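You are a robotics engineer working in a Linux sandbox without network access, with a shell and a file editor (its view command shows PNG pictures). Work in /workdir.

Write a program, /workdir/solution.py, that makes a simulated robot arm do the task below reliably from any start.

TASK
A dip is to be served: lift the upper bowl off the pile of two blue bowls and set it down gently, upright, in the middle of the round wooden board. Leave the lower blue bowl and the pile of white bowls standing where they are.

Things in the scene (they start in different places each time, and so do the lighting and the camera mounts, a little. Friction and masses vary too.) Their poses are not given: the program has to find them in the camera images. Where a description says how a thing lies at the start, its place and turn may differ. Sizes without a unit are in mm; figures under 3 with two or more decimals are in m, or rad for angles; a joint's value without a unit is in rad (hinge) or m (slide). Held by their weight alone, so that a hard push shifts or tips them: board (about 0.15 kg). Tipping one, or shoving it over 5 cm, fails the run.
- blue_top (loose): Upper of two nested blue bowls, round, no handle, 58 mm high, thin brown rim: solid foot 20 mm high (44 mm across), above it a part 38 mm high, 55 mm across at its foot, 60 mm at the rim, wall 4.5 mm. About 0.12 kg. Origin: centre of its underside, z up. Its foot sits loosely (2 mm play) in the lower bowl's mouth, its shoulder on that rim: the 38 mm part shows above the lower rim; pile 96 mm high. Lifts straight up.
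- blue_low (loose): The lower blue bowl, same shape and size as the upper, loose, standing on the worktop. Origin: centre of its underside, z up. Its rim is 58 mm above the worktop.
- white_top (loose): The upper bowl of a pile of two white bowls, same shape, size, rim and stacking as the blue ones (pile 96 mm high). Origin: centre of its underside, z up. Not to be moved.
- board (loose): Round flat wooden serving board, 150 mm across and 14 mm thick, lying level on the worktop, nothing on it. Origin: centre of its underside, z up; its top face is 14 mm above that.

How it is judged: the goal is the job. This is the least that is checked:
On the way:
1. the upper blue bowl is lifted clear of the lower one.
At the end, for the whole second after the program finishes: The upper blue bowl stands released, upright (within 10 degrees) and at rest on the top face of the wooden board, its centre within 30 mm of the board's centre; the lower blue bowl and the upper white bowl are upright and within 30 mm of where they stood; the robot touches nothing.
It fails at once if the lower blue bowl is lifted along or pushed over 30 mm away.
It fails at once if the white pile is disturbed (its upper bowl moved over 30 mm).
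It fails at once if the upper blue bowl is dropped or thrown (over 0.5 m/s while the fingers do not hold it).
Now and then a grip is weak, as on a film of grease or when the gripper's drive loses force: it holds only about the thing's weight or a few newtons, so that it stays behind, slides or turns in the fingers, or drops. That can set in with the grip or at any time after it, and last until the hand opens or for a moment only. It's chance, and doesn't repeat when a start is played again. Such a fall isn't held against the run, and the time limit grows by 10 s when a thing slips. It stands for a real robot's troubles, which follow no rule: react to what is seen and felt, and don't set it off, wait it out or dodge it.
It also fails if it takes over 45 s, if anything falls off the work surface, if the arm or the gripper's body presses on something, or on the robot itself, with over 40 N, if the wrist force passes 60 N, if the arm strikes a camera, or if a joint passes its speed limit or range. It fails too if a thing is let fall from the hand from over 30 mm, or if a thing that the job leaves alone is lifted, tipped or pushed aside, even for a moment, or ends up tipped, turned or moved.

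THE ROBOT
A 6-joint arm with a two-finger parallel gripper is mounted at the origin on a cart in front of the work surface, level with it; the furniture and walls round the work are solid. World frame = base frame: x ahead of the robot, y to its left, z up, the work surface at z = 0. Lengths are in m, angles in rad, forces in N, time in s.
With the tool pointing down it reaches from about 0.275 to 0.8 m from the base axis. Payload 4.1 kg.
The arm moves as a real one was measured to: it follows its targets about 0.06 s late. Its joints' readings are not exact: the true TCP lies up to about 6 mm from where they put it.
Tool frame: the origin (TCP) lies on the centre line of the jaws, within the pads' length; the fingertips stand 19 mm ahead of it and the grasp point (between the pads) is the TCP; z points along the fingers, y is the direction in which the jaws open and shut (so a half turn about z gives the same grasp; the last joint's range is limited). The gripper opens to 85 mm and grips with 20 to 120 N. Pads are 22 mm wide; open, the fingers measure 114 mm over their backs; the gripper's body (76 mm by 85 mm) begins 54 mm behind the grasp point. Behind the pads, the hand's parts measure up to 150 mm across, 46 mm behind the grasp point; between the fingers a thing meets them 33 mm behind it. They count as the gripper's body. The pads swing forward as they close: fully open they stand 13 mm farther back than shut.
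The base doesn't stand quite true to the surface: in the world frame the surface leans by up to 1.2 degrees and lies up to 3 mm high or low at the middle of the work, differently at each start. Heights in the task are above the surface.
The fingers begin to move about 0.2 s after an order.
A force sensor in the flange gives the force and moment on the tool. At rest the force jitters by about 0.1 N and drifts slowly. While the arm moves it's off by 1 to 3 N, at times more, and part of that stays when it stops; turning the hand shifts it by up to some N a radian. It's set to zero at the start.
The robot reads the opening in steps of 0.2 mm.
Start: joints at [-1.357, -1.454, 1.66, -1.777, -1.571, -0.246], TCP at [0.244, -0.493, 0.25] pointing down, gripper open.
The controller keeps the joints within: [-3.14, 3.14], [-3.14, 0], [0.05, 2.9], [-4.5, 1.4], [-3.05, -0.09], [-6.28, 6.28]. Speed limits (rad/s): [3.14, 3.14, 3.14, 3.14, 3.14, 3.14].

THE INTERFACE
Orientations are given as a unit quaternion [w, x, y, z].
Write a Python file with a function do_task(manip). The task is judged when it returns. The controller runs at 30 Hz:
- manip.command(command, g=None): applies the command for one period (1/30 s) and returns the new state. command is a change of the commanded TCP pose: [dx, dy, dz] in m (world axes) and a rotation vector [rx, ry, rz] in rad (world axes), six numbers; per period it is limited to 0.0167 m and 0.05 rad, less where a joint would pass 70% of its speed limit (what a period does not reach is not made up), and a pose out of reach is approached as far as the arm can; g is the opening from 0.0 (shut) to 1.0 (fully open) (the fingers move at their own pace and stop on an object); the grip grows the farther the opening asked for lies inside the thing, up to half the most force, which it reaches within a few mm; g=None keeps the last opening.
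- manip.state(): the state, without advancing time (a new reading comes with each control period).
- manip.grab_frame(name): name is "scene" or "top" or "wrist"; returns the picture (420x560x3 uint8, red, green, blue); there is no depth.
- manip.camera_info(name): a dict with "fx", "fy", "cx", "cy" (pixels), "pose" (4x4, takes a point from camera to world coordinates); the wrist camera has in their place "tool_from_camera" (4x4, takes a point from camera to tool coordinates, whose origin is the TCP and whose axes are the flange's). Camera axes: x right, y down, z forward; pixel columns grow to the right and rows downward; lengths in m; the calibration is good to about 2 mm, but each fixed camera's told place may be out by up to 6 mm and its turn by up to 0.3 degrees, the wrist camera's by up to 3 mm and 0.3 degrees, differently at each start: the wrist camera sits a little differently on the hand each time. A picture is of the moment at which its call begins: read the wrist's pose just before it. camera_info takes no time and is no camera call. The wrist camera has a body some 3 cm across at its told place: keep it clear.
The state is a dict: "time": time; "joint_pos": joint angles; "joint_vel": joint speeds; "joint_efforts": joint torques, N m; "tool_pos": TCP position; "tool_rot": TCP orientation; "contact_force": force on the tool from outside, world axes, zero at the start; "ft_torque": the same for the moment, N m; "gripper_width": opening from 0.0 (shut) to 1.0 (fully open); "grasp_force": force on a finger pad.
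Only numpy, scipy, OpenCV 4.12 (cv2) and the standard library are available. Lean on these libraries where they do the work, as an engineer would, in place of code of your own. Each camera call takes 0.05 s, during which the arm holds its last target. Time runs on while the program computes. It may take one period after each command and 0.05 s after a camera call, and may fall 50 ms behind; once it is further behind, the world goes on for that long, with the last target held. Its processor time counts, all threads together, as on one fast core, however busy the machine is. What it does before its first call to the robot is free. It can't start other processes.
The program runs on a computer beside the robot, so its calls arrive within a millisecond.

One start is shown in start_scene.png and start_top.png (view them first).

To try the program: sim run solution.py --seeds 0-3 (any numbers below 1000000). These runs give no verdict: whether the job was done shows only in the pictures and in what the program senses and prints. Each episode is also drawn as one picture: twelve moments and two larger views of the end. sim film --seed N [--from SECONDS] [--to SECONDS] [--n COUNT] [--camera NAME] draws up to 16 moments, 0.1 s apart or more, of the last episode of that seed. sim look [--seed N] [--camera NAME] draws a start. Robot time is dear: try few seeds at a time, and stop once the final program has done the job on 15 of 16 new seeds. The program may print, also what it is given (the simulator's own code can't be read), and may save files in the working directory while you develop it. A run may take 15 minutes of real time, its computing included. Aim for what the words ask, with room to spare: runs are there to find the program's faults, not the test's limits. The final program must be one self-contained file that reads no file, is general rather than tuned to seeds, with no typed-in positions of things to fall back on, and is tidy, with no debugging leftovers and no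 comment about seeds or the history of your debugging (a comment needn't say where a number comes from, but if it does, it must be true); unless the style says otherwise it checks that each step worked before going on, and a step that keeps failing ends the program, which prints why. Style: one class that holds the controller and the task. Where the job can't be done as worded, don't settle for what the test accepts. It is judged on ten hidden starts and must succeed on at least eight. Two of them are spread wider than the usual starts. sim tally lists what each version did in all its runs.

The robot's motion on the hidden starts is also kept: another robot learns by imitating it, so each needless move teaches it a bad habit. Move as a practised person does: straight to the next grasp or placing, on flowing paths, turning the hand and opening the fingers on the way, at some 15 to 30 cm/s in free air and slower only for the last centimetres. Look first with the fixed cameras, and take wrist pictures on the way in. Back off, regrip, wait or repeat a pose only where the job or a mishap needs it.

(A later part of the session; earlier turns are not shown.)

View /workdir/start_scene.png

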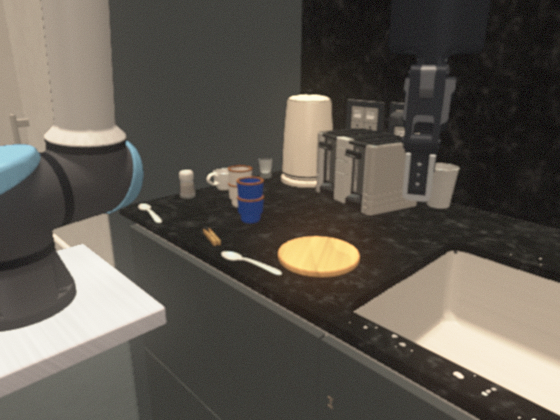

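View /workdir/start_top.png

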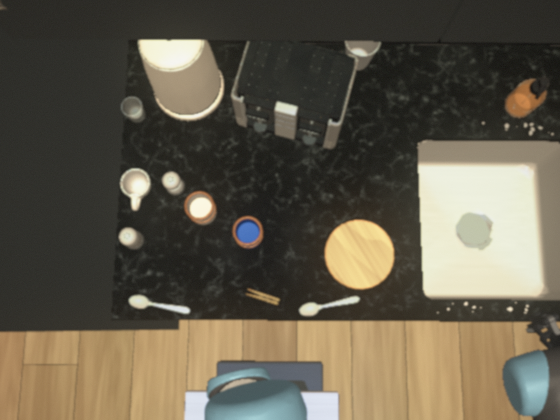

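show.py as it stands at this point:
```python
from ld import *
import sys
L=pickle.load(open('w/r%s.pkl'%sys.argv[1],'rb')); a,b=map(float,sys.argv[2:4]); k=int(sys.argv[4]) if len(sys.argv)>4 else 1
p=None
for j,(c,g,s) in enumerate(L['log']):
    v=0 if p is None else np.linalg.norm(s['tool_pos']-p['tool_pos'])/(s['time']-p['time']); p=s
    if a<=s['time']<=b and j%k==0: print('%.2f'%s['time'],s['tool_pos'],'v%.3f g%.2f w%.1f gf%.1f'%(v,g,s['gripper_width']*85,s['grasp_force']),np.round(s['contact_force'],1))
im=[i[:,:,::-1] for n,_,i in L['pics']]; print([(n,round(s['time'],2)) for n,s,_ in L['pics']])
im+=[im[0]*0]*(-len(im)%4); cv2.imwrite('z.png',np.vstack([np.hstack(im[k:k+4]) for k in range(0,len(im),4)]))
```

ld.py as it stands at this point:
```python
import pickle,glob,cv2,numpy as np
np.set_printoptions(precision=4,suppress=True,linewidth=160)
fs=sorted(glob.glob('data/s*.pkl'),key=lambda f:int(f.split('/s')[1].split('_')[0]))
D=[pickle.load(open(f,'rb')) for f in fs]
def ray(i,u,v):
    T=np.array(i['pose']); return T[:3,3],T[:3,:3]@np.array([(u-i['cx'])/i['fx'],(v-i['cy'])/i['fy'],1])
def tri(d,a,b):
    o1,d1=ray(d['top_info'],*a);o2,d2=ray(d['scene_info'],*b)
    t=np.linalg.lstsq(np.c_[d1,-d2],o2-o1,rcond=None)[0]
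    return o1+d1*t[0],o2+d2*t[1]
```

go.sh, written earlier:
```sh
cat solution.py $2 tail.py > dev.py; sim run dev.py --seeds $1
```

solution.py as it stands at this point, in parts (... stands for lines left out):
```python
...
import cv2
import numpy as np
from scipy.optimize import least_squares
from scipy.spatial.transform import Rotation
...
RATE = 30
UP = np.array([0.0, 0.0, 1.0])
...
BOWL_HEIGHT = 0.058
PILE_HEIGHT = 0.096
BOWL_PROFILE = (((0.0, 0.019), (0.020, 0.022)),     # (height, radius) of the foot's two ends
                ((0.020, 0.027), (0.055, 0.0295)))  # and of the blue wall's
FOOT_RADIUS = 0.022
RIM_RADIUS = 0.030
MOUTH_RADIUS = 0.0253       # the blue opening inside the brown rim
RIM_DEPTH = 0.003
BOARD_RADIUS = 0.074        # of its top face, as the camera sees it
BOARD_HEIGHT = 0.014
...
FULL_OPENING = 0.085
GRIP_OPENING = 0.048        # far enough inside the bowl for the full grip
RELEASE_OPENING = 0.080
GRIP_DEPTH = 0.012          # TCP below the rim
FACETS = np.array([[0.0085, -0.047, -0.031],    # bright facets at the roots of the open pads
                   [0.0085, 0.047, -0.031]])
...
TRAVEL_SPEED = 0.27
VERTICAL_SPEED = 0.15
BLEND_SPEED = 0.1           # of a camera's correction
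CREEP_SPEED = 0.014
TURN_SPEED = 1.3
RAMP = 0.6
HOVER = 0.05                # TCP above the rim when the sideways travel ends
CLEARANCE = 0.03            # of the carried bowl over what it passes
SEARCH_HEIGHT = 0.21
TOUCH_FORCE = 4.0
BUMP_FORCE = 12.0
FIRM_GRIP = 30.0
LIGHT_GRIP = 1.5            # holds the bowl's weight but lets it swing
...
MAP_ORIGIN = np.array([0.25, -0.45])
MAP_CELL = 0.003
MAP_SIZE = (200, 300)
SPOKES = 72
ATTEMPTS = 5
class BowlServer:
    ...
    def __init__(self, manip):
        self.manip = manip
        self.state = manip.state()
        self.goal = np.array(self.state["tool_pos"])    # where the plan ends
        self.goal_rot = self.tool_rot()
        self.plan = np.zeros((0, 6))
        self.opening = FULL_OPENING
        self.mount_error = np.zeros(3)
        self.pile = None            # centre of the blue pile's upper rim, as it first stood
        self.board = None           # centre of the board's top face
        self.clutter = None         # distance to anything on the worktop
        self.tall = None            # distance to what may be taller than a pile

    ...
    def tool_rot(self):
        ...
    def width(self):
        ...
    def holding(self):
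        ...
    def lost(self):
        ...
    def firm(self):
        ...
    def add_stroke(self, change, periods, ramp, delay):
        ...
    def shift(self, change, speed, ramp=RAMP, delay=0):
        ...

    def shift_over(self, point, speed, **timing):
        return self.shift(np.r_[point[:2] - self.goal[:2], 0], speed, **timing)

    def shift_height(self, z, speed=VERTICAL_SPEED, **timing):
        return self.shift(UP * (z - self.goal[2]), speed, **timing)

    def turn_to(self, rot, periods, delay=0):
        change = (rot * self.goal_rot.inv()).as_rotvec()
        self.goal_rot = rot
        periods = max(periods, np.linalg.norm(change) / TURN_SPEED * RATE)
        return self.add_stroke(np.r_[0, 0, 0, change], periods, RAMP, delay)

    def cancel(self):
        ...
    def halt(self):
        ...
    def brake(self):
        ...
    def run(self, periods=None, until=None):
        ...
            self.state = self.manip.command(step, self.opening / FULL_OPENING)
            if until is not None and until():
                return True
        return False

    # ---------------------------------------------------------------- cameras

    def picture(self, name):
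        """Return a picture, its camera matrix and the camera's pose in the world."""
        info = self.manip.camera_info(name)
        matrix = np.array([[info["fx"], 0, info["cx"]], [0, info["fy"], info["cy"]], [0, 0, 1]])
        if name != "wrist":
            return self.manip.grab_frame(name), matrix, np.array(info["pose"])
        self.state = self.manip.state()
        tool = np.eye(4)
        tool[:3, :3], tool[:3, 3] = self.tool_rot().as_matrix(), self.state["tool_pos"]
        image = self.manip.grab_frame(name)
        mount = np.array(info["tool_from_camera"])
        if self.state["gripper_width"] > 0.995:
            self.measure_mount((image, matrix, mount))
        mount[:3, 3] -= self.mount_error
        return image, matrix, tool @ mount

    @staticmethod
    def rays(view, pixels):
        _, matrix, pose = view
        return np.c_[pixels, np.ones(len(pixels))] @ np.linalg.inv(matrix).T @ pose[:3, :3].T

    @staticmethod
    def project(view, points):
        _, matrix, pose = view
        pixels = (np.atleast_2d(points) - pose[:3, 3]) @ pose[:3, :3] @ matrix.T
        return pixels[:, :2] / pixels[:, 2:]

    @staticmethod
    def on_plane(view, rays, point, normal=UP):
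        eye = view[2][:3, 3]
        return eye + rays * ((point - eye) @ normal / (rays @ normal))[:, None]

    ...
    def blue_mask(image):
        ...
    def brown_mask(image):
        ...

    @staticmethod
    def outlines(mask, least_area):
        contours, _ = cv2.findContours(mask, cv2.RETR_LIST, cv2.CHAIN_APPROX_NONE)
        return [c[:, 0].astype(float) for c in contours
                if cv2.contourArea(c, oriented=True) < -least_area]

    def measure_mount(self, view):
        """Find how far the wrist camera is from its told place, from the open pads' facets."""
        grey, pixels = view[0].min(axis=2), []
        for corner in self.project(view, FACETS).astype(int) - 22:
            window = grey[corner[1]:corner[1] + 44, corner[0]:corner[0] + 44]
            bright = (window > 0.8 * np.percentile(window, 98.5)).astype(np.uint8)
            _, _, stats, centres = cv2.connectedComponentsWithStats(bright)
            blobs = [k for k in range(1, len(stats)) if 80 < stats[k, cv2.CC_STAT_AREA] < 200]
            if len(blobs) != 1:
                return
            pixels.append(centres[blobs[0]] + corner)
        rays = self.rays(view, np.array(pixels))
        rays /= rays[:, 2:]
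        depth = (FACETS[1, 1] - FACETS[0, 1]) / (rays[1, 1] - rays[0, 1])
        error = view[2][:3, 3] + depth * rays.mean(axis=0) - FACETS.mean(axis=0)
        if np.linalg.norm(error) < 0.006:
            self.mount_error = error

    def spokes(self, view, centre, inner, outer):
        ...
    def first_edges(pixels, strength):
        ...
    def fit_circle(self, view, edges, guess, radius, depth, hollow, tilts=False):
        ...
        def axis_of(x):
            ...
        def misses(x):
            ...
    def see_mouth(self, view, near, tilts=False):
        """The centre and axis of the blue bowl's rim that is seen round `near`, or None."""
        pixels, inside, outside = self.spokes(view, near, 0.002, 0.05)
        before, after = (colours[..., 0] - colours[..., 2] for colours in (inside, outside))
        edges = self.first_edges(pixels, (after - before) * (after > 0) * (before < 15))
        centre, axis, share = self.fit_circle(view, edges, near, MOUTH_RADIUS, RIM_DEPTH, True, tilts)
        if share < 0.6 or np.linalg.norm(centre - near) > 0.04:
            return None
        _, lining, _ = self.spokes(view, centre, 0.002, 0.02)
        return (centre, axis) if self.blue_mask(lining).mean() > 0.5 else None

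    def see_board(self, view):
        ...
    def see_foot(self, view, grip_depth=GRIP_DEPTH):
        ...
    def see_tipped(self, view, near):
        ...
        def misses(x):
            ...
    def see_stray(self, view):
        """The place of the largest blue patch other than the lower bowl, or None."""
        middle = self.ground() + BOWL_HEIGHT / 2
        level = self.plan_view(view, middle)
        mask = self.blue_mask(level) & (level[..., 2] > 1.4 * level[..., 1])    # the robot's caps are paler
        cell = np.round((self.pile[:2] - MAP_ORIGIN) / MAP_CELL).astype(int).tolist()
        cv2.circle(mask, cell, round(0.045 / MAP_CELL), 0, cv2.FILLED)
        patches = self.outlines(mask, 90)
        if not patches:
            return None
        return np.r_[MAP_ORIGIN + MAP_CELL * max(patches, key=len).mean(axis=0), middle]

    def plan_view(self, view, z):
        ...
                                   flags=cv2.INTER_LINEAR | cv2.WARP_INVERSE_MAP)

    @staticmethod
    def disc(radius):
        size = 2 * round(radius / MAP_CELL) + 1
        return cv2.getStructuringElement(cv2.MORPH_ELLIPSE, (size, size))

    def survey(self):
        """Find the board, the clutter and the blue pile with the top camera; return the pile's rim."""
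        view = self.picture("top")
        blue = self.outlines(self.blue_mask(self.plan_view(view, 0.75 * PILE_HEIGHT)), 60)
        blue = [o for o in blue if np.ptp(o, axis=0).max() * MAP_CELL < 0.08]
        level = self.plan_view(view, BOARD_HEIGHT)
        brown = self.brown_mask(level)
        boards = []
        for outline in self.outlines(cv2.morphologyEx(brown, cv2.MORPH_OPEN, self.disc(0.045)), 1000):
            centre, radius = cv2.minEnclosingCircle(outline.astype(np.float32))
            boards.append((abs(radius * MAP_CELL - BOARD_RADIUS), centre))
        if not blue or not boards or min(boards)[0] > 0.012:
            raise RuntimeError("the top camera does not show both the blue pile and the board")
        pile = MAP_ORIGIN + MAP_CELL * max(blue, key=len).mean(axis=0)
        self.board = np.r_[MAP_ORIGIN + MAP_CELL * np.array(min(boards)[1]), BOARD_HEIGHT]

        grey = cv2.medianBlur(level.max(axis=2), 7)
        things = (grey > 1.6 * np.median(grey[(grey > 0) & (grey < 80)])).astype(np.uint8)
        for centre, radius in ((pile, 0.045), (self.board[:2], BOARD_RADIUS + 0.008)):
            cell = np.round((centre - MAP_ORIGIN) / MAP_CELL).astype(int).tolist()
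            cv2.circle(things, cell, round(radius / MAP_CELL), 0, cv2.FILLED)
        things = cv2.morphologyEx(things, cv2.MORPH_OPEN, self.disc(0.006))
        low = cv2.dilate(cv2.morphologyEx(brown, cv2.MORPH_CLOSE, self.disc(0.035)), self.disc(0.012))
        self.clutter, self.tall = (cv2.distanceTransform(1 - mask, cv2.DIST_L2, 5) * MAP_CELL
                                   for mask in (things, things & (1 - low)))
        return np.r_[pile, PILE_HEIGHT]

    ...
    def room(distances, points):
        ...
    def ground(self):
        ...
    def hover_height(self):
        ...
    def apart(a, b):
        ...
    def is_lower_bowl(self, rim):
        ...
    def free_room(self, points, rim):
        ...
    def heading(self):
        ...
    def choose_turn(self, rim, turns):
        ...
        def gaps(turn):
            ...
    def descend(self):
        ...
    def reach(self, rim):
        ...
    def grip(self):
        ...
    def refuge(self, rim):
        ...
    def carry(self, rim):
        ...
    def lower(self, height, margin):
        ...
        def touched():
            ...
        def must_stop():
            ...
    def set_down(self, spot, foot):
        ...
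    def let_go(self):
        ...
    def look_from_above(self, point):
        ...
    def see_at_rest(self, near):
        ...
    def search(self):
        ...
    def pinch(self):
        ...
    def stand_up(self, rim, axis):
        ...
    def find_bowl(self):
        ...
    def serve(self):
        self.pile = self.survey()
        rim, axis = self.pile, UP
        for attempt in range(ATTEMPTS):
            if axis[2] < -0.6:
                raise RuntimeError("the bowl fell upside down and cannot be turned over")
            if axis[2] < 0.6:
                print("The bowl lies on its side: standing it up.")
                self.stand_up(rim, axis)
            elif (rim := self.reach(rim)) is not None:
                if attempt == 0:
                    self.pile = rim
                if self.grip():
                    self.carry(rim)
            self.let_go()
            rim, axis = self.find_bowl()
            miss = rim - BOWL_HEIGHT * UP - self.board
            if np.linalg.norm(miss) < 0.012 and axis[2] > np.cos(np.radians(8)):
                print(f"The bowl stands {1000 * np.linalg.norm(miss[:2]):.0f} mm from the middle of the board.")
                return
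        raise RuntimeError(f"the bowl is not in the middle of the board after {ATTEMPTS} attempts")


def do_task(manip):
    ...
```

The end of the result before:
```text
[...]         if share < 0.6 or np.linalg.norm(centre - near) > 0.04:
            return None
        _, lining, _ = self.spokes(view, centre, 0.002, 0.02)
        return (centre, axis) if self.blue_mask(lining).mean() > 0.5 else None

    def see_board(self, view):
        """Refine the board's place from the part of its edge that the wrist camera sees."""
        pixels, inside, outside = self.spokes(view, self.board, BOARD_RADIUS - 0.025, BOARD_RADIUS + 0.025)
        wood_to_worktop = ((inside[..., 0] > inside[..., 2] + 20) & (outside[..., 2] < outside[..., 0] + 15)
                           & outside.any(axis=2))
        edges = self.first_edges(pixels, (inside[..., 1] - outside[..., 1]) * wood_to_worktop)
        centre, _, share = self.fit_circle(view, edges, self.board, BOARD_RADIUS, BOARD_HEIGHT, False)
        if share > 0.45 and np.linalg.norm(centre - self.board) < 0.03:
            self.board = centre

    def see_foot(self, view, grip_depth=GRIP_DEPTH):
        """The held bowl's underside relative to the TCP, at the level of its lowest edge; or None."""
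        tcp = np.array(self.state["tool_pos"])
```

```bash
cd /workdir; for k in 54670 34444 48920; do python3 show.py $k 4.4 8 8 | cut -c1-70; done; python3 - <<'E'
from ld import *
import solution as S
gains=[(1,1,1),(.6,.6,.6),(1.2,1.2,1.2),(1.1,1,.85),(.88,1,1.1)]
for f in sorted(glob.glob('w/r*.pkl')):
    L=pickle.load(open(f,'rb')); out=[]
    for g in gains:
        k=[0]
        class M:
            def state(s): return L['pics'][k[0]][1]
            def camera_info(s,n): return L['info'][n]
            def grab_frame(s,n): return np.clip(L['pics'][k[0]][2]*np.array(g),0,255).astype(np.uint8)
        b=S.BowlServer(M())
        try: b.pile=b.survey()
        except RuntimeError: out.append('SURVEY'); continue
        k[0]=1; r=b.see_mouth(b.picture('wrist'),b.pile)
        if g==gains[0]: r0=r; me=b.mount_error*1000
        o='NONE' if r is None else '%.1f'%(1000*np.linalg.norm(r[0]-r0[0]))
        if len(L['pics'])==4:
            k[0]=3; v=b.picture('wrist'); b.see_board(v); e=b.see_mouth(v,b.board+.058*S.UP,True)
            o+='/NONE' if e is None else '/%.2f'%b.blue_mask(b.spokes(v,e[0],.002,.02)[1]).mean()
        out.append(o)
    print(f[3:8],me.round(1),out)
E
```

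```text
4.40 [0.445  0.0528 0.1237] v0.113 g0.56 w59.9 gf64.7 [ 0.2  1.2 -0.4]
4.67 [0.4575 0.0262 0.1366] v0.198 g0.56 w59.9 gf64.7 [-0.2  1.  -0.6]
4.93 [ 0.4857 -0.0348  0.1364] v0.259 g0.72 w61.2 gf22.2 [0.4 0.4 0.3]
5.25 [ 0.5059 -0.0784  0.1237] v0.073 g0.73 w62.1 gf4.8 [0.3 0.9 1.3]
5.52 [ 0.5046 -0.081   0.093 ] v0.109 g0.73 w62.3 gf3.9 [-0.4 -0.3 -1.
5.78 [ 0.5045 -0.0809  0.0729] v0.051 g0.73 w62.3 gf3.9 [-0.1 -0.  -1.
6.05 [ 0.5045 -0.0809  0.0659] v0.016 g0.73 w62.3 gf3.9 [-0.1 -0.1 -1.
6.32 [ 0.5045 -0.0809  0.0621] v0.014 g0.73 w62.3 gf4.0 [0.5 0.1 2.9]
6.58 [ 0.5046 -0.081   0.0619] v0.001 g0.94 w65.7 gf0.0 [-0.3  0.1  0.
6.85 [ 0.5045 -0.0809  0.0638] v0.026 g0.94 w80.0 gf0.0 [-0.4  0.1 -0.
7.12 [ 0.5045 -0.0809  0.0867] v0.131 g0.94 w80.0 gf0.0 [-0.8 -0.2  0.
7.38 [ 0.5046 -0.0809  0.1244] v0.136 g0.94 w80.0 gf0.0 [0.3 0.4 0.6]
7.65 [ 0.5047 -0.081   0.1471] v0.037 g0.94 w80.0 gf0.0 [ 0.3  0.4 -0.
[('top', 0.0), ('wrist', 2.55), ('wrist', 5.13), ('wrist', 7.78)]
4.40 [ 0.4751 -0.0153  0.1331] v0.103 g0.72 w59.5 gf64.8 [-0.5 -1.8 -1
4.67 [0.4924 0.0341 0.1358] v0.252 g0.73 w61.0 gf20.0 [-0.2  0.1 -2. ]
4.93 [0.5153 0.0994 0.1358] v0.261 g0.73 w61.8 gf5.1 [-0.4  0.6 -2.2]
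5.20 [0.5364 0.1593 0.1328] v0.196 g0.73 w62.0 gf4.1 [ 0.2  1.6 -0.9]
5.52 [0.5437 0.1777 0.1083] v0.126 g0.73 w62.0 gf3.6 [ 0.2  0.3 -1.3]
5.78 [0.5438 0.1746 0.0806] v0.080 g0.73 w62.0 gf3.6 [ 0.1  0.9 -2.1]
6.05 [0.5438 0.1746 0.0686] v0.022 g0.73 w62.0 gf3.6 [-0.2  0.1 -1.3]
6.32 [0.5439 0.1746 0.0645] v0.014 g0.73 w62.0 gf3.6 [-0.1  0.3 -1.4]
6.58 [0.544  0.1746 0.0637] v0.000 g0.94 w62.0 gf3.6 [-0.4 -0.1  1.3]
6.85 [0.5439 0.1746 0.0646] v0.016 g0.94 w80.0 gf0.0 [ 0.5  0.1 -0.3]
7.12 [0.5438 0.1746 0.0846] v0.123 g0.94 w80.0 gf0.0 [-0.5 -0.3 -0.4]
7.38 [0.544  0.1746 0.123 ] v0.140 g0.94 w80.0 gf0.0 [-0.6  0.4  0.7]
7.65 [0.5441 0.1746 0.1463] v0.037 g0.94 w80.0 gf0.0 [-0.5 -0.3  0.6]
[('top', 0.0), ('wrist', 2.35), ('wrist', 5.27), ('wrist', 7.78)]
4.40 [0.5257 0.1679 0.0782] v0.010 g0.56 w59.5 gf63.0 [0.5 0.9 6.5]
4.67 [0.5251 0.1678 0.0821] v0.047 g0.56 w59.5 gf64.6 [-0.  -0.3 -2. ]
4.93 [0.5253 0.1677 0.1088] v0.120 g0.56 w59.5 gf64.6 [-0.   0.2 -0.4]
5.20 [0.5267 0.15   0.1269] v0.150 g0.56 w59.5 gf64.6 [-0.1  1.6 -0.3]
5.47 [0.5314 0.0874 0.1277] v0.266 g0.56 w59.5 gf64.6 [-0.8  0.9 -1.3]
5.73 [0.5368 0.0163 0.1276] v0.267 g0.56 w59.5 gf64.6 [ 0.1  0.  -1.2]
6.00 [ 0.5421 -0.0547  0.1276] v0.267 g0.71 w59.5 gf64.6 [-0.2 -0.  -0
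6.32 [ 0.5469 -0.1198  0.1219] v0.110 g0.73 w61.3 gf6.9 [-0.3  2.3  0.
6.58 [ 0.552  -0.133   0.0965] v0.116 g0.73 w61.6 gf5.1 [ 0.8  0.7 -0.
6.85 [ 0.5525 -0.1329  0.0736] v0.060 g0.73 w61.8 gf4.1 [ 0.2  0.4 -0.
7.12 [ 0.5525 -0.1329  0.0649] v0.016 g0.73 w61.8 gf3.6 [-0.3 -0.1 -0.
7.38 [ 0.5525 -0.133   0.0611] v0.013 g0.73 w61.8 gf3.6 [ 0.5  0.2 -0.
7.65 [ 0.5526 -0.133   0.06  ] v0.001 g0.94 w61.8 gf3.6 [ 0.1 -0.5  1.
7.92 [ 0.5525 -0.1329  0.0604] v0.010 g0.94 w80.0 gf0.0 [-0.3 -0.1 -0.
[('top', 0.0), ('wrist', 3.05), ('wrist', 6.23), ('wrist', 8.85)]
00398 [-0.8 -0.1  1.5] ['0.0', '0.1', '0.2', '0.0', 'SURVEY']
01160 [-0.9  0.3 -0.1] ['0.0', '0.1', '0.1', '0.3', 'SURVEY']
08401 [0. 0. 0.] ['0.0', 'NONE', '0.7', 'NONE', 'SURVEY']
10948 [-0.3 -1.6 -0.2] ['0.0/1.00', '0.0/1.00', '0.0/1.00', '0.2/NONE', 'SURVEY']
11673 [-0.  -0.2 -2.1] ['0.0', '0.1', '0.1', '0.5', '0.3']
16885 [ 1.1 -3.2 -1.3] ['0.0/1.00', '0.1/1.00', '0.7/1.00', 'NONE/0.99', 'SURVEY']
18944 [2.3 0.3 2.1] ['0.0/1.00', '0.0/1.00', 'SURVEY', '0.2/1.00', 'SURVEY']
31155 [ 0.4  1.  -1. ] ['0.0/1.00', '0.1/1.00', '0.2/1.00', '0.7/1.00', 'SURVEY']
32437 [-1.9  0.3  1.4] ['0.0/1.00', '0.1/1.00', 'SURVEY', '1.2/1.00', 'SURVEY']
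34444 [ 1.6 -1.9  1.8] ['0.0/1.00', '0.0/1.00', '0.0/1.00', '0.1/1.00', 'SURVEY']
37299 [ 0.9 -0.5  3. ] ['0.0/1.00', '0.0/1.00', '0.3/1.00', '0.3/1.00', 'SURVEY']
40024 [-1.4 -2.4  1.9] ['0.0/1.00', '0.1/1.00', '0.2/1.00', '0.2/1.00', 'SURVEY']
43162 [ 0.6 -1.4 -0.3] ['0.0/1.00', '0.0/1.00', '0.7/1.00', 'NONE/1.00', 'SURVEY']
48920 [-1.1 -0.3 -1.1] ['0.0/1.00', '0.1/1.00', '0.1/1.00', '1.1/1.00', 'SURVEY']
54670 [0.5 1.2 1.6] ['0.0/1.00', '0.2/1.00', '0.0/1.00', '0.4/1.00', 'SURVEY']
65465 [ 0.9 -0.4 -0.7] ['0.0', '0.3', '0.1', '0.2', 'SURVEY']
66041 [ 0.6  0.7 -0.5] ['0.0/1.00', '0.0/0.97', '0.9/1.00', 'NONE/0.87', 'SURVEY']
87817 [ 0.5  0.5 -1.7] ['0.0/1.00', '0.2/1.00', '0.1/1.00', '0.2/1.00', 'SURVEY']
91422 [ 2.5 -2.8  1.9] ['0.0', '0.1', '0.4', '0.1', 'SURVEY']
94357 [-1.5 -1.1 -0.5] ['0.0', '0.0', '2.2', 'NONE', 'SURVEY']
98866 [ 1.5 -0.7 -1.4] ['0.0/1.00', '0.0/1.00', '0.6/1.00', '0.2/1.00', 'SURVEY']
98969 [-0.9 -2.4  0.1] ['0.0/1.00', '0.3/1.00', '0.0/1.00', '0.1/1.00', 'SURVEY']
```

```bash
cd /workdir; python3 - <<'E'
s=open('solution.py').read()
s=s.replace('''        if self.state["gripper_width"] > 0.995:
            self.measure_mount((image, matrix, mount))
''','')
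s=s.replace('''    def picture(self, name):
        """Return a picture, its camera matrix and the camera's pose in the world."""
        info = self.manip.camera_info(name)
        matrix = np.array([[info["fx"], 0, info["cx"]], [0, info["fy"], info["cy"]], [0, 0, 1]])
        if name != "wrist":
            return self.manip.grab_frame(name), matrix, np.array(info["pose"])
        self.state = self.manip.state()
        tool = np.eye(4)
        tool[:3, :3], tool[:3, 3] = self.tool_rot().as_matrix(), self.state["tool_pos"]
        image = self.manip.grab_frame(name)
        mount = np.array(info["tool_from_camera"])
        mount[:3, 3] -= self.mount_error
        return image, matrix, tool @ mount
''','''    def picture(self, name):
        """Return a view: a picture, its camera matrix and the camera's pose in the world."""
        info = self.manip.camera_info(name)
        matrix = np.array([[info["fx"], 0, info["cx"]], [0, info["fy"], info["cy"]], [0, 0, 1]])
        if name != "wrist":
            return self.manip.grab_frame(name), matrix, np.array(info["pose"])
        self.state = self.manip.state()
        tool = np.eye(4)
        tool[:3, :3], tool[:3, 3] = self.tool_rot().as_matrix(), self.state["tool_pos"]
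        return self.manip.grab_frame(name), matrix, tool @ self.mount
''')
s=s.replace('''        self.mount_error = np.zeros(3)
''','''        self.mount = np.array(manip.camera_info("wrist")["tool_from_camera"])
''')
s=s.replace('''    def measure_mount(self, view):
        """Find how far the wrist camera is from its told place, from the open pads' facets."""
''','''    def measure_mount(self):
        """Correct the wrist camera's told place from the open pads' facets, if both show clearly."""
        view = (*self.picture("wrist")[:2], self.mount)
''').replace("error = view[2][:3, 3] + depth","error = self.mount[:3, 3] + depth").replace("self.mount_error = error","self.mount[:3, 3] -= error")
s=s.replace("if self.blue_mask(lining).mean() > 0.5 else None","if np.median(lining[..., 2] - lining[..., 0]) > 30 else None")
a=s.index("    def survey(self)"); b=s.index("        grey = cv2.medianBlur(level")
s=s[:a]+'''    def find_board(self, level):
        """The centre of the round, warm-coloured patch of the board's size in a plan view."""
        warmth = level[..., 0].astype(int) - level[..., 2]
        for least in (55, 40, 25, 12):
            mask = cv2.morphologyEx((warmth > least).astype(np.uint8), cv2.MORPH_OPEN, self.disc(0.045))
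            for outline in self.outlines(mask, 1000):
                centre, radius = cv2.minEnclosingCircle(outline.astype(np.float32))
                filled = cv2.contourArea(outline.astype(np.float32)) / (np.pi * radius ** 2)
                if abs(radius * MAP_CELL - BOARD_RADIUS) < 0.01 and filled > 0.85:
                    return np.r_[MAP_ORIGIN + MAP_CELL * np.array(centre), BOARD_HEIGHT]
        raise RuntimeError("the top camera does not show the board")

    def survey(self):
        """Find the blue pile, the board and the clutter with the top camera."""
        view = self.picture("top")
        blue = self.outlines(self.blue_mask(self.plan_view(view, 0.75 * PILE_HEIGHT)), 60)
        blue = [outline for outline in blue if np.ptp(outline, axis=0).max() * MAP_CELL < 0.08]
        if not blue:
            raise RuntimeError("the top camera does not show the blue pile")
        self.pile = np.r_[MAP_ORIGIN + MAP_CELL * max(blue, key=len).mean(axis=0), PILE_HEIGHT]
        level = self.plan_view(view, BOARD_HEIGHT)
        self.board = self.find_board(level)

'''+s[b:]
s=s.replace('''        for centre, radius in ((pile, 0.045), (self.board[:2], BOARD_RADIUS + 0.008)):
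            cell = np.round((centre - MAP_ORIGIN) / MAP_CELL).astype(int).tolist()
            cv2.circle(things, cell, round(radius / MAP_CELL), 0, cv2.FILLED)
''','''        self.erase(things, self.pile, 0.045)
        self.erase(things, self.board, BOARD_RADIUS + 0.008)
''').replace('''        cell = np.round((self.pile[:2] - MAP_ORIGIN) / MAP_CELL).astype(int).tolist()
        cv2.circle(mask, cell, round(0.045 / MAP_CELL), 0, cv2.FILLED)
''','''        self.erase(mask, self.pile, 0.045)
''').replace('''    def find_board(''','''    @staticmethod
    def erase(mask, centre, radius):
        cell = np.round((centre[:2] - MAP_ORIGIN) / MAP_CELL).astype(int).tolist()
        cv2.circle(mask, cell, round(radius / MAP_CELL), 0, cv2.FILLED)

    def find_board(''')
s=s.replace('''        low = cv2.dilate(cv2.morphologyEx(brown, cv2.MORPH_CLOSE, self.disc(0.035)), self.disc(0.012))
''','''        rimmed = cv2.morphologyEx(self.brown_mask(level), cv2.MORPH_CLOSE, self.disc(0.035))
        low = cv2.dilate(rimmed, self.disc(0.012))
''').replace("        return np.r_[pile, PILE_HEIGHT]\n","").replace("        self.pile = self.survey()\n","        self.survey()\n        self.measure_mount()\n")
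s=s.replace("def turn_to(self, rot, periods, delay=0):","def turn_to(self, rot, periods):").replace("return self.add_stroke(np.r_[0, 0, 0, change], periods, RAMP, delay)","self.add_stroke(np.r_[0, 0, 0, change], periods, RAMP, 0)")
open('solution.py','w').write(s)
E
python3 - <<'E'
from ld import *
import solution as S
gains=[(1,1,1),(.6,.6,.6),(1.2,1.2,1.2),(1.1,1,.85),(.88,1,1.1)]
for f in sorted(glob.glob('w/r*.pkl')):
    L=pickle.load(open(f,'rb')); out=[]
    for g in gains:
        k=[0]
        class M:
            def state(s): return L['pics'][k[0]][1]
            def camera_info(s,n): return L['info'][n]
            def grab_frame(s,n): return np.clip(L['pics'][k[0]][2]*np.array(g),0,255).astype(np.uint8)
        b=S.BowlServer(M())
        try: b.survey()
        except RuntimeError as e: out.append(str(e)[-10:]); continue
        k[0]=1; r=b.see_mouth(b.picture('wrist'),b.pile)
        if g==gains[0]: r0=r; b0=b.board
        o='%.0f '%(1000*np.linalg.norm(b.board-b0))+('NONE' if r is None else '%.1f'%(1000*np.linalg.norm(r[0]-r0[0])))
        if len(L['pics'])==4:
            k[0]=3; v=b.picture('wrist'); b.see_board(v); e=b.see_mouth(v,b.board+.058*S.UP,True)
            o+='/NONE' if e is None else '/ok'
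        out.append(o)
    print(f[3:8],out)
for d in D:
    class M:
        state=lambda s:d['state']; camera_info=lambda s,n:d[n+'_info']; grab_frame=lambda s,n:d[n]
    b=S.BowlServer(M()); b.survey(); m=b.mount.copy(); b.measure_mount(); print(b.board[:2].round(3),((m-b.mount)[:3,3]*1000).round(1),end='; ')
E
sh go.sh 1000-1007 | grep -v drawn
```

```text
00398 ['0 0.0', '0 0.1', '0 0.2', '1 0.2', '0 0.1']
01160 ['0 0.0', '1 0.2', '1 0.1', '0 0.2', '1 0.3']
08401 ['0 0.0', '0 0.1', '1 0.7', '0 0.7', '0 0.3']
10948 ['0 0.0/ok', '0 0.1/ok', '0 0.0/ok', '0 0.2/ok', '0 0.1/ok']
11673 ['0 0.0', '0 0.1', '0 0.0', '0 0.5', '1 0.3']
16885 ['0 0.0/ok', '1 0.2/ok', '0 0.6/ok', '0 1.7/ok', '1 1.3/ok']
18944 ['0 0.0/ok', '1 0.1/ok', '0 0.1/ok', '0 0.1/ok', '1 0.1/ok']
31155 ['0 0.0/ok', '1 0.1/ok', '1 0.2/ok', '1 0.0/ok', '1 0.5/ok']
32437 ['0 0.0/ok', '0 0.0/ok', '0 0.0/ok', '0 1.1/ok', '0 1.0/ok']
34444 ['0 0.0/ok', '1 0.0/ok', '1 0.0/ok', '1 0.3/ok', '1 0.1/ok']
37299 ['0 0.0/ok', '0 0.2/ok', '0 0.1/ok', '0 0.3/ok', '0 0.2/ok']
40024 ['0 0.0/ok', '0 0.1/ok', '0 0.0/ok', '0 0.2/ok', '1 0.2/ok']
43162 ['0 0.0/ok', '1 0.1/ok', '0 0.6/ok', '1 0.5/ok', '1 0.2/ok']
48920 ['0 0.0/ok', '0 0.2/ok', '0 0.1/ok', '0 1.0/ok', '0 0.9/ok']
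54670 ['0 0.0/ok', '0 0.2/ok', '0 0.1/ok', '0 0.1/ok', '0 0.2/ok']
65465 ['0 0.0', '0 0.2', '0 0.0', '0 0.5', '0 0.6']
66041 ['0 0.0/ok', '1 0.0/ok', '1 1.0/ok', '1 1.2/ok', '1 0.9/ok']
87817 ['0 0.0/ok', '0 0.3/ok', '0 0.1/ok', '0 0.1/ok', '0 0.1/ok']
91422 ['0 0.0', '0 0.0', '0 0.2', '1 0.2', '1 0.2']
94357 ['0 0.0', '1 0.0', '0 1.1', '0 2.5', '1 1.3']
98866 ['0 0.0/ok', '0 0.0/ok', '1 0.4/ok', '0 0.3/ok', '0 0.1/ok']
98969 ['0 0.0/ok', '0 0.2/ok', '0 0.0/ok', '0 0.2/ok', '0 0.2/ok']
[0.575 0.131] [-0.6 -2.6 -0.1]; [0.456 0.167] [-1.   0.5 -0.5]; [0.488 0.079] [ 0.7 -0.4 -0.7]; [ 0.519 -0.209] [-1.7 -0.1  0.7]; [ 0.539 -0.137] [2.3 0.3 2.1]; [ 0.551 -0.126] [ 1.  -0.5  3. ]; [0.513 0.173] [ 0.4 -1.4 -0.1]; [0.5   0.043] [ 0.6  0.4 -1.8]; [ 0.492 -0.052] [-0.2 -1.6 -0.2]; [0.479 0.162] [ 0.4  0.7 -0.3]; [0.547 0.079] [-1.5 -2.4  2. ]; [ 0.434 -0.094] [-2.   0.3  1.4]; [0.508 0.134] [ 1.6 -0.7 -1.4]; [0.556 0.175] [ 0.4  1.  -0.9]; [0.43  0.082] [-0.8  0.2 -0.1]; [ 0.523 -0.087] [ 1.1 -3.2 -1.3]; seed 1000: ran (15.55 s)
  peaks (forces smoothed over 0.04 s; joint_speed as a share of its limit): {'wrist_N': 12.29, 'joint_speed': 0.41}
  printed:
    The grip is fading: setting the bowl down to take it again.
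    The bowl stands 1 mm from the middle of the board.
    log 85130
seed 1001: ran (9.78 s)
  peaks (forces smoothed over 0.04 s; joint_speed as a share of its limit): {'wrist_N': 11.08, 'joint_speed': 0.19}
  printed:
    The bowl stands 1 mm from the middle of the board.
    log 63396
seed 1002: ran (8.35 s)
  peaks (forces smoothed over 0.04 s; joint_speed as a share of its limit): {'wrist_N': 7.31, 'joint_speed': 0.16}
  printed:
    The bowl stands 2 mm from the middle of the board.
    log 64292
seed 1003: ran (10.28 s)
  peaks (forces smoothed over 0.04 s; joint_speed as a share of its limit): {'wrist_N': 8.24, 'joint_speed': 0.37}
  printed:
    The bowl stands 0 mm from the middle of the board.
    log 04390
seed 1004: ran (8.48 s)
  peaks (forces smoothed over 0.04 s; joint_speed as a share of its limit): {'wrist_N': 10.11, 'joint_speed': 0.19}
  printed:
    The bowl stands 2 mm from the middle of the board.
    log 82751
seed 1005: ran (8.52 s)
  peaks (forces smoothed over 0.04 s; joint_speed as a share of its limit): {'wrist_N': 7.44, 'joint_speed': 0.18}
  printed:
    The bowl stands 1 mm from the middle of the board.
    log 04851
seed 1006: ran (10.72 s)
  peaks (forces smoothed over 0.04 s; joint_speed as a share of its limit): {'wrist_N': 8.76, 'joint_speed': 0.21}
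  printed:
    The bowl stands 1 mm from the middle of the board.
    log 93099
seed 1007: ran (10.52 s)
  peaks (forces smoothed over 0.04 s; joint_speed as a share of its limit): {'wrist_N': 10.7, 'joint_speed': 0.47}
  printed:
    The bowl stands 1 mm from the middle of the board.
    log 72877
8 run
```

```bash
cd /workdir; python3 show.py 85130 3.6 9 4 | cut -c1-80; sed -n '285,470p' solution.py; python3 -m pyflakes solution.py; awk 'length>115' solution.py; wc -l solution.py
```

```bash
cd /workdir; ls -t pics | head -8; cp $(ls pics/film_*_1000.png) z2.png
```

View /workdir/z2.png

```text
3.65 [ 0.4561 -0.2892  0.0856] v0.001 g0.56 w81.6 gf0.0 [-7.4  1.3  0.1]
3.78 [ 0.4562 -0.2893  0.0857] v0.001 g0.56 w63.6 gf0.7 [-7.2  1.2  0.6]
3.92 [ 0.4565 -0.2895  0.0863] v0.002 g0.56 w60.0 gf63.3 [-6.2  0.9  5.3]
4.05 [ 0.4561 -0.2892  0.0875] v0.021 g0.56 w61.0 gf20.8 [-7.1  1.5 -1.3]
4.18 [ 0.4561 -0.2893  0.0925] v0.030 g0.56 w61.8 gf11.4 [-6.9  0.9 -0.4]
4.37 [ 0.456  -0.289   0.0932] v0.006 g0.56 w61.8 gf11.3 [-7.2  0.9 -1.2]
4.50 [ 0.4557 -0.2881  0.0928] v0.008 g0.56 w61.8 gf11.3 [-7.3  1.  -1.1]
4.63 [ 0.4557 -0.2879  0.092 ] v0.006 g0.56 w61.8 gf11.3 [-7.1  1.2 -0.7]
4.77 [ 0.4557 -0.2879  0.0907] v0.012 g0.56 w61.8 gf11.3 [-7.1  0.8 -0.6]
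4.90 [ 0.4557 -0.2879  0.0889] v0.014 g0.56 w61.8 gf11.3 [-7.3  1.2 -1.1]
5.03 [ 0.4557 -0.2879  0.087 ] v0.013 g0.56 w61.8 gf11.3 [-7.1  0.9 -0.9]
5.17 [ 0.4557 -0.2879  0.0852] v0.012 g0.56 w61.8 gf11.0 [-7.5  1.4  0.9]
5.30 [ 0.4557 -0.2879  0.0834] v0.014 g0.56 w61.8 gf11.2 [-7.5  1.3  1.1]
5.43 [ 0.4557 -0.288   0.0816] v0.014 g0.56 w61.8 gf11.4 [-7.7  1.3  1.3]
5.57 [ 0.4557 -0.2879  0.0797] v0.014 g0.56 w61.8 gf11.5 [-7.5  1.   0.9]
5.70 [ 0.4557 -0.288   0.0787] v0.004 g0.56 w61.8 gf11.3 [-7.6  0.8  1. ]
5.88 [ 0.4557 -0.2879  0.0786] v0.001 g0.94 w61.8 gf11.3 [-7.5  1.1  0.2]
6.02 [ 0.4557 -0.2879  0.0786] v0.000 g0.94 w65.2 gf0.0 [-7.7  1.2  0.1]
6.15 [ 0.4557 -0.2879  0.0787] v0.003 g0.94 w79.8 gf0.0 [-7.4  0.9 -0.3]
6.28 [ 0.4556 -0.2878  0.0805] v0.026 g0.94 w80.0 gf0.0 [-7.2  1.  -0.5]
6.42 [ 0.4556 -0.2878  0.0884] v0.082 g0.94 w80.0 gf0.0 [-6.7  1.3 -1. ]
6.55 [ 0.4556 -0.2879  0.1039] v0.133 g0.94 w80.0 gf0.0 [-6.6  0.7 -0.1]
6.68 [ 0.4557 -0.2879  0.1228] v0.140 g0.94 w80.0 gf0.0 [-6.7  1.1 -0.3]
6.82 [ 0.4558 -0.288   0.1382] v0.096 g0.94 w80.0 gf0.0 [-7.6  1.1 -0.2]
6.95 [ 0.4558 -0.288   0.146 ] v0.036 g0.94 w80.0 gf0.0 [-7.6  1.3  0.9]
7.08 [ 0.4557 -0.2879  0.1477] v0.002 g0.94 w80.0 gf0.0 [-7.1  1.  -0.1]
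7.27 [ 0.4557 -0.288   0.1477] v0.001 g1.00 w80.0 gf0.0 [-7.4  0.9 -0.2]
7.40 [ 0.4556 -0.288   0.1477] v0.002 g1.00 w84.8 gf0.0 [-7.1  1.2 -0.3]
7.58 [ 0.4553 -0.2882  0.1476] v0.001 g1.00 w85.0 gf0.0 [-7.2  1.  -0.1]
7.72 [ 0.4553 -0.2883  0.1472] v0.009 g1.00 w85.0 gf0.0 [-7.1  1.1  0.3]
7.85 [ 0.4553 -0.2882  0.1429] v0.052 g1.00 w85.0 gf0.0 [-7.2  1.3  0.9]
7.98 [ 0.4554 -0.2883  0.1315] v0.106 g1.00 w85.0 gf0.0 [-6.7  0.6  0.6]
8.12 [ 0.4553 -0.2882  0.1144] v0.134 g1.00 w85.0 gf0.0 [-7.9  1.1 -0.2]
8.25 [ 0.4552 -0.2881  0.0983] v0.107 g1.00 w85.0 gf0.0 [-7.5  1.5 -0.6]
8.38 [ 0.4552 -0.2881  0.089 ] v0.047 g1.00 w85.0 gf0.0 [-7.7  1.1 -0.5]
8.52 [ 0.4552 -0.2881  0.0862] v0.008 g0.56 w85.0 gf0.0 [-7.2  1.4  0.1]
8.65 [ 0.4552 -0.2881  0.0861] v0.001 g0.56 w77.4 gf0.0 [-7.2  1.3  0.3]
8.78 [ 0.4553 -0.2883  0.0864] v0.007 g0.56 w60.2 gf62.7 [-8.9  2.3 10.9]
8.92 [ 0.4554 -0.2884  0.0868] v0.003 g0.56 w60.0 gf63.7 [-6.9  0.6  3.4]
[('top', 0.0), ('wrist', 0.05), ('wrist', 2.53), ('wrist', 4.18), ('wrist', 5.73
        """The held bowl's underside relative to the TCP, at the level of its lowest edge; or None."""
        tcp = np.array(self.state["tool_pos"])
        seen = self.see_mouth(view, tcp + grip_depth * UP, tilts=True)
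        if seen is None:
            return None
        rim, axis = seen
        return rim - BOWL_HEIGHT * axis - FOOT_RADIUS * np.linalg.norm(axis[:2]) * UP - tcp

    def see_tipped(self, view, near):
        """Match the outline of a bowl, lying or upside down, with the blue patch at `near`.

        Return the centre of its rim and its axis from foot to rim, or None.
        """
        mask = cv2.morphologyEx(self.blue_mask(view[0]), cv2.MORPH_CLOSE, np.ones((9, 9), np.uint8))
        patches = self.outlines(mask, 1500)
        if not patches:
            return None
        centres = self.on_plane(view, self.rays(view, [patch.mean(axis=0) for patch in patches]), near)
        nearest = np.linalg.norm(centres - near, axis=1).argmin()
        outline = patches[nearest][::4]
        angles = np.linspace(0, 2 * np.pi, 48, endpoint=False)
        ring = np.c_[np.cos(angles), np.sin(angles), np.zeros(len(angles))]
        parts = [np.vstack([radius * ring[::2] + (height - BOWL_HEIGHT / 2) * UP for height, radius in part])
                 for part in BOWL_PROFILE]

        def misses(x):
            """How many pixels each outline point lies outside the two convex parts."""
            turn = Rotation.from_euler("yz", x[3:])
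            extents = [(self.project(view, x[:3] + turn.apply(part)) @ ring[:, :2].T).max(axis=0) for part in parts]
            return np.min([(outline @ ring[:, :2].T - extent).max(axis=1) for extent in extents], axis=0) + 0.5

        starts = [(np.pi / 2, heading) for heading in angles[::6]] + [(np.pi, 0)]
        best = min((least_squares(misses, np.r_[centres[nearest], start], loss="soft_l1",
                                  x_scale=[0.01, 0.01, 0.01, 0.3, 0.3], max_nfev=15) for start in starts),
                   key=lambda fit: fit.cost)
        if np.mean(np.abs(best.fun) < 2) < 0.7 or np.linalg.norm(best.x[:3] - near) > 0.05:
            return None
        axis = Rotation.from_euler("yz", best.x[3:]).apply(UP)
        return best.x[:3] + BOWL_HEIGHT / 2 * axis, axis

    def see_stray(self, view):
        """The place of the largest blue patch other than the lower bowl, or None."""
        middle = self.ground() + BOWL_HEIGHT / 2
        level = self.plan_view(view, middle)
        mask = self.blue_mask(level) & (level[..., 2] > 1.4 * level[..., 1])    # the robot's caps are paler
        self.erase(mask, self.pile, 0.045)
        patches = self.outlines(mask, 90)
        if not patches:
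            return None
        return np.r_[MAP_ORIGIN + MAP_CELL * max(patches, key=len).mean(axis=0), middle]

    def plan_view(self, view, z):
        """The picture as a map of the level `z`: rows run along y and columns along x."""
        image, matrix, pose = view
        cells = np.array([[MAP_CELL, 0, MAP_ORIGIN[0]], [0, MAP_CELL, MAP_ORIGIN[1]], [0, 0, z], [0, 0, 1]])
        return cv2.warpPerspective(image, matrix @ np.linalg.inv(pose)[:3] @ cells, MAP_SIZE,
                                   flags=cv2.INTER_LINEAR | cv2.WARP_INVERSE_MAP)

    @staticmethod
    def disc(radius):
        size = 2 * round(radius / MAP_CELL) + 1
        return cv2.getStructuringElement(cv2.MORPH_ELLIPSE, (size, size))

    @staticmethod
    def erase(mask, centre, radius):
        cell = np.round((centre[:2] - MAP_ORIGIN) / MAP_CELL).astype(int).tolist()
        cv2.circle(mask, cell, round(radius / MAP_CELL), 0, cv2.FILLED)

    def find_board(self, level):
        """The centre of the round, warm-coloured patch of the board's size in a plan view."""
        warmth = level[..., 0].astype(int) - level[..., 2]
        for least in (55, 40, 25, 12):
            mask = cv2.morphologyEx((warmth > least).astype(np.uint8), cv2.MORPH_OPEN, self.disc(0.045))
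            for outline in self.outlines(mask, 1000):
                centre, radius = cv2.minEnclosingCircle(outline.astype(np.float32))
                filled = cv2.contourArea(outline.astype(np.float32)) / (np.pi * radius ** 2)
                if abs(radius * MAP_CELL - BOARD_RADIUS) < 0.01 and filled > 0.85:
                    return np.r_[MAP_ORIGIN + MAP_CELL * np.array(centre), BOARD_HEIGHT]
        raise RuntimeError("the top camera does not show the board")

    def survey(self):
        """Find the blue pile, the board and the clutter with the top camera."""
        view = self.picture("top")
        blue = self.outlines(self.blue_mask(self.plan_view(view, 0.75 * PILE_HEIGHT)), 60)
        blue = [outline for outline in blue if np.ptp(outline, axis=0).max() * MAP_CELL < 0.08]
        if not blue:
            raise RuntimeError("the top camera does not show the blue pile")
        self.pile = np.r_[MAP_ORIGIN + MAP_CELL * max(blue, key=len).mean(axis=0), PILE_HEIGHT]
        level = self.plan_view(view, BOARD_HEIGHT)
        self.board = self.find_board(level)

        grey = cv2.medianBlur(level.max(axis=2), 7)
        things = (grey > 1.6 * np.median(grey[(grey > 0) & (grey < 80)])).astype(np.uint8)
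        self.erase(things, self.pile, 0.045)
        self.erase(things, self.board, BOARD_RADIUS + 0.008)
        things = cv2.morphologyEx(things, cv2.MORPH_OPEN, self.disc(0.006))
        rimmed = cv2.morphologyEx(self.brown_mask(level), cv2.MORPH_CLOSE, self.disc(0.035))
        low = cv2.dilate(rimmed, self.disc(0.012))
        self.clutter, self.tall = (cv2.distanceTransform(1 - mask, cv2.DIST_L2, 5) * MAP_CELL
                                   for mask in (things, things & (1 - low)))

    @staticmethod
    def room(distances, points):
        """The least distance that a map gives for the points."""
        cells = np.round((np.atleast_2d(points)[:, :2] - MAP_ORIGIN) / MAP_CELL).astype(int)
        cells = np.clip(cells, 0, np.array(MAP_SIZE) - 1)
        return distances[cells[:, 1], cells[:, 0]].min()

    # ---------------------------------------------------------------- picking and placing

    def ground(self):
        return self.pile[2] - PILE_HEIGHT

    def hover_height(self):
        return self.pile[2] + HOVER

    @staticmethod
    def apart(a, b):
        return np.linalg.norm(a[:2] - b[:2])

    def is_lower_bowl(self, rim):
        return self.apart(rim, self.pile) < RIM_RADIUS and rim[2] < self.pile[2] - 0.02

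    def free_room(self, points, rim):
        """The room round the points, counting the lower bowl unless the bowl at `rim` is still in it."""
        room = self.room(self.clutter, points)
        if self.apart(rim, self.pile) < RIM_RADIUS:
            return room
        offsets = (np.atleast_2d(points) - self.pile)[:, :2]
        return min(room, np.linalg.norm(offsets, axis=1).min() - RIM_RADIUS)

    def heading(self):
        x, y, _ = self.goal_rot.apply([1, 0, 0])
        return np.arctan2(y, x)

    def choose_turn(self, rim, turns):
        """The least of the turns that keeps fingers and camera clear from the bowl to the board."""
        path = np.linspace(rim, self.board, 12)
        heading = self.heading()

        def gaps(turn):
            ahead = np.array([np.cos(heading + turn), np.sin(heading + turn), 0])
            side = np.cross(UP, ahead)
            return np.array([self.free_room([rim + 0.047 * side, rim - 0.047 * side], rim) - 0.015,
                             self.room(self.tall, np.r_[path + 0.058 * side, path - 0.058 * side]) - 0.02,
                             self.room(self.tall, path + 0.081 * ahead) - 0.025])

        turn = min(turns, key=lambda t: abs(t) + 10 * np.sum(np.maximum(0, 1 - gaps(t) / 0.03) ** 2))
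        if gaps(turn)[0] < -0.005:
            raise RuntimeError("there is no room for the fingers round the bowl")
        return Rotation.from_rotvec(turn * UP) * self.goal_rot

    def descend(self):
        """Follow the plan down round the bowl until it is time to close; False if the hand bumps."""
        start = np.array(self.state["contact_force"])
        if self.run(len(self.plan) - 5,
                    until=lambda: np.linalg.norm(self.state["contact_force"] - start) > BUMP_FORCE):
            print("The hand met something on the way down.")
            self.halt()
            return False
        return True

    def reach(self, rim):
        """Bring the open fingers round the bowl in one move; return its rim, or None on failure."""
        self.opening = FULL_OPENING
        slowing = self.shift_over(rim, TRAVEL_SPEED)
        self.turn_to(self.choose_turn(rim, np.radians(np.arange(-170, 171, 5))), 0.8 * slowing)
        falling = int(abs(self.goal[2] - self.hover_height()) / VERTICAL_SPEED * RATE)
        self.run(self.shift_height(self.hover_height(), delay=len(self.plan) - 8 - falling))
        seen = self.see_mouth(self.picture("wrist"), rim)
        if seen is None:
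            self.run()
            seen = self.see_mouth(self.picture("wrist"), rim, tilts=True)
        if seen is None or self.is_lower_bowl(seen[0]):
            print("The wrist camera does not show the bowl where it was expected.")
            return None
        rim = seen[0]
        self.shift_over(rim, BLEND_SPEED, ramp=RAMP / 2)
        self.shift_height(rim[2] - GRIP_DEPTH)
        return rim if self.descend() else None

    def grip(self):
        """Close the fingers; return whether they hold something as wide as the bowl firmly."""
        self.opening = GRIP_OPENING
        self.run(24, until=lambda: self.firm() or self.lost())
        if self.firm() and self.width() < 2 * RIM_RADIUS + 0.006:
            extents = [(self.project(view, x[:3] + turn.apply(part)) @ ring[:, :2].T).max(axis=0) for part in parts]
657 solution.py
```

```text
film_59_1007.png
film_59_1006.png
film_59_1005.png
film_59_1004.png
film_59_1003.png
film_59_1002.png
film_59_1001.png
film_59_1000.png
```

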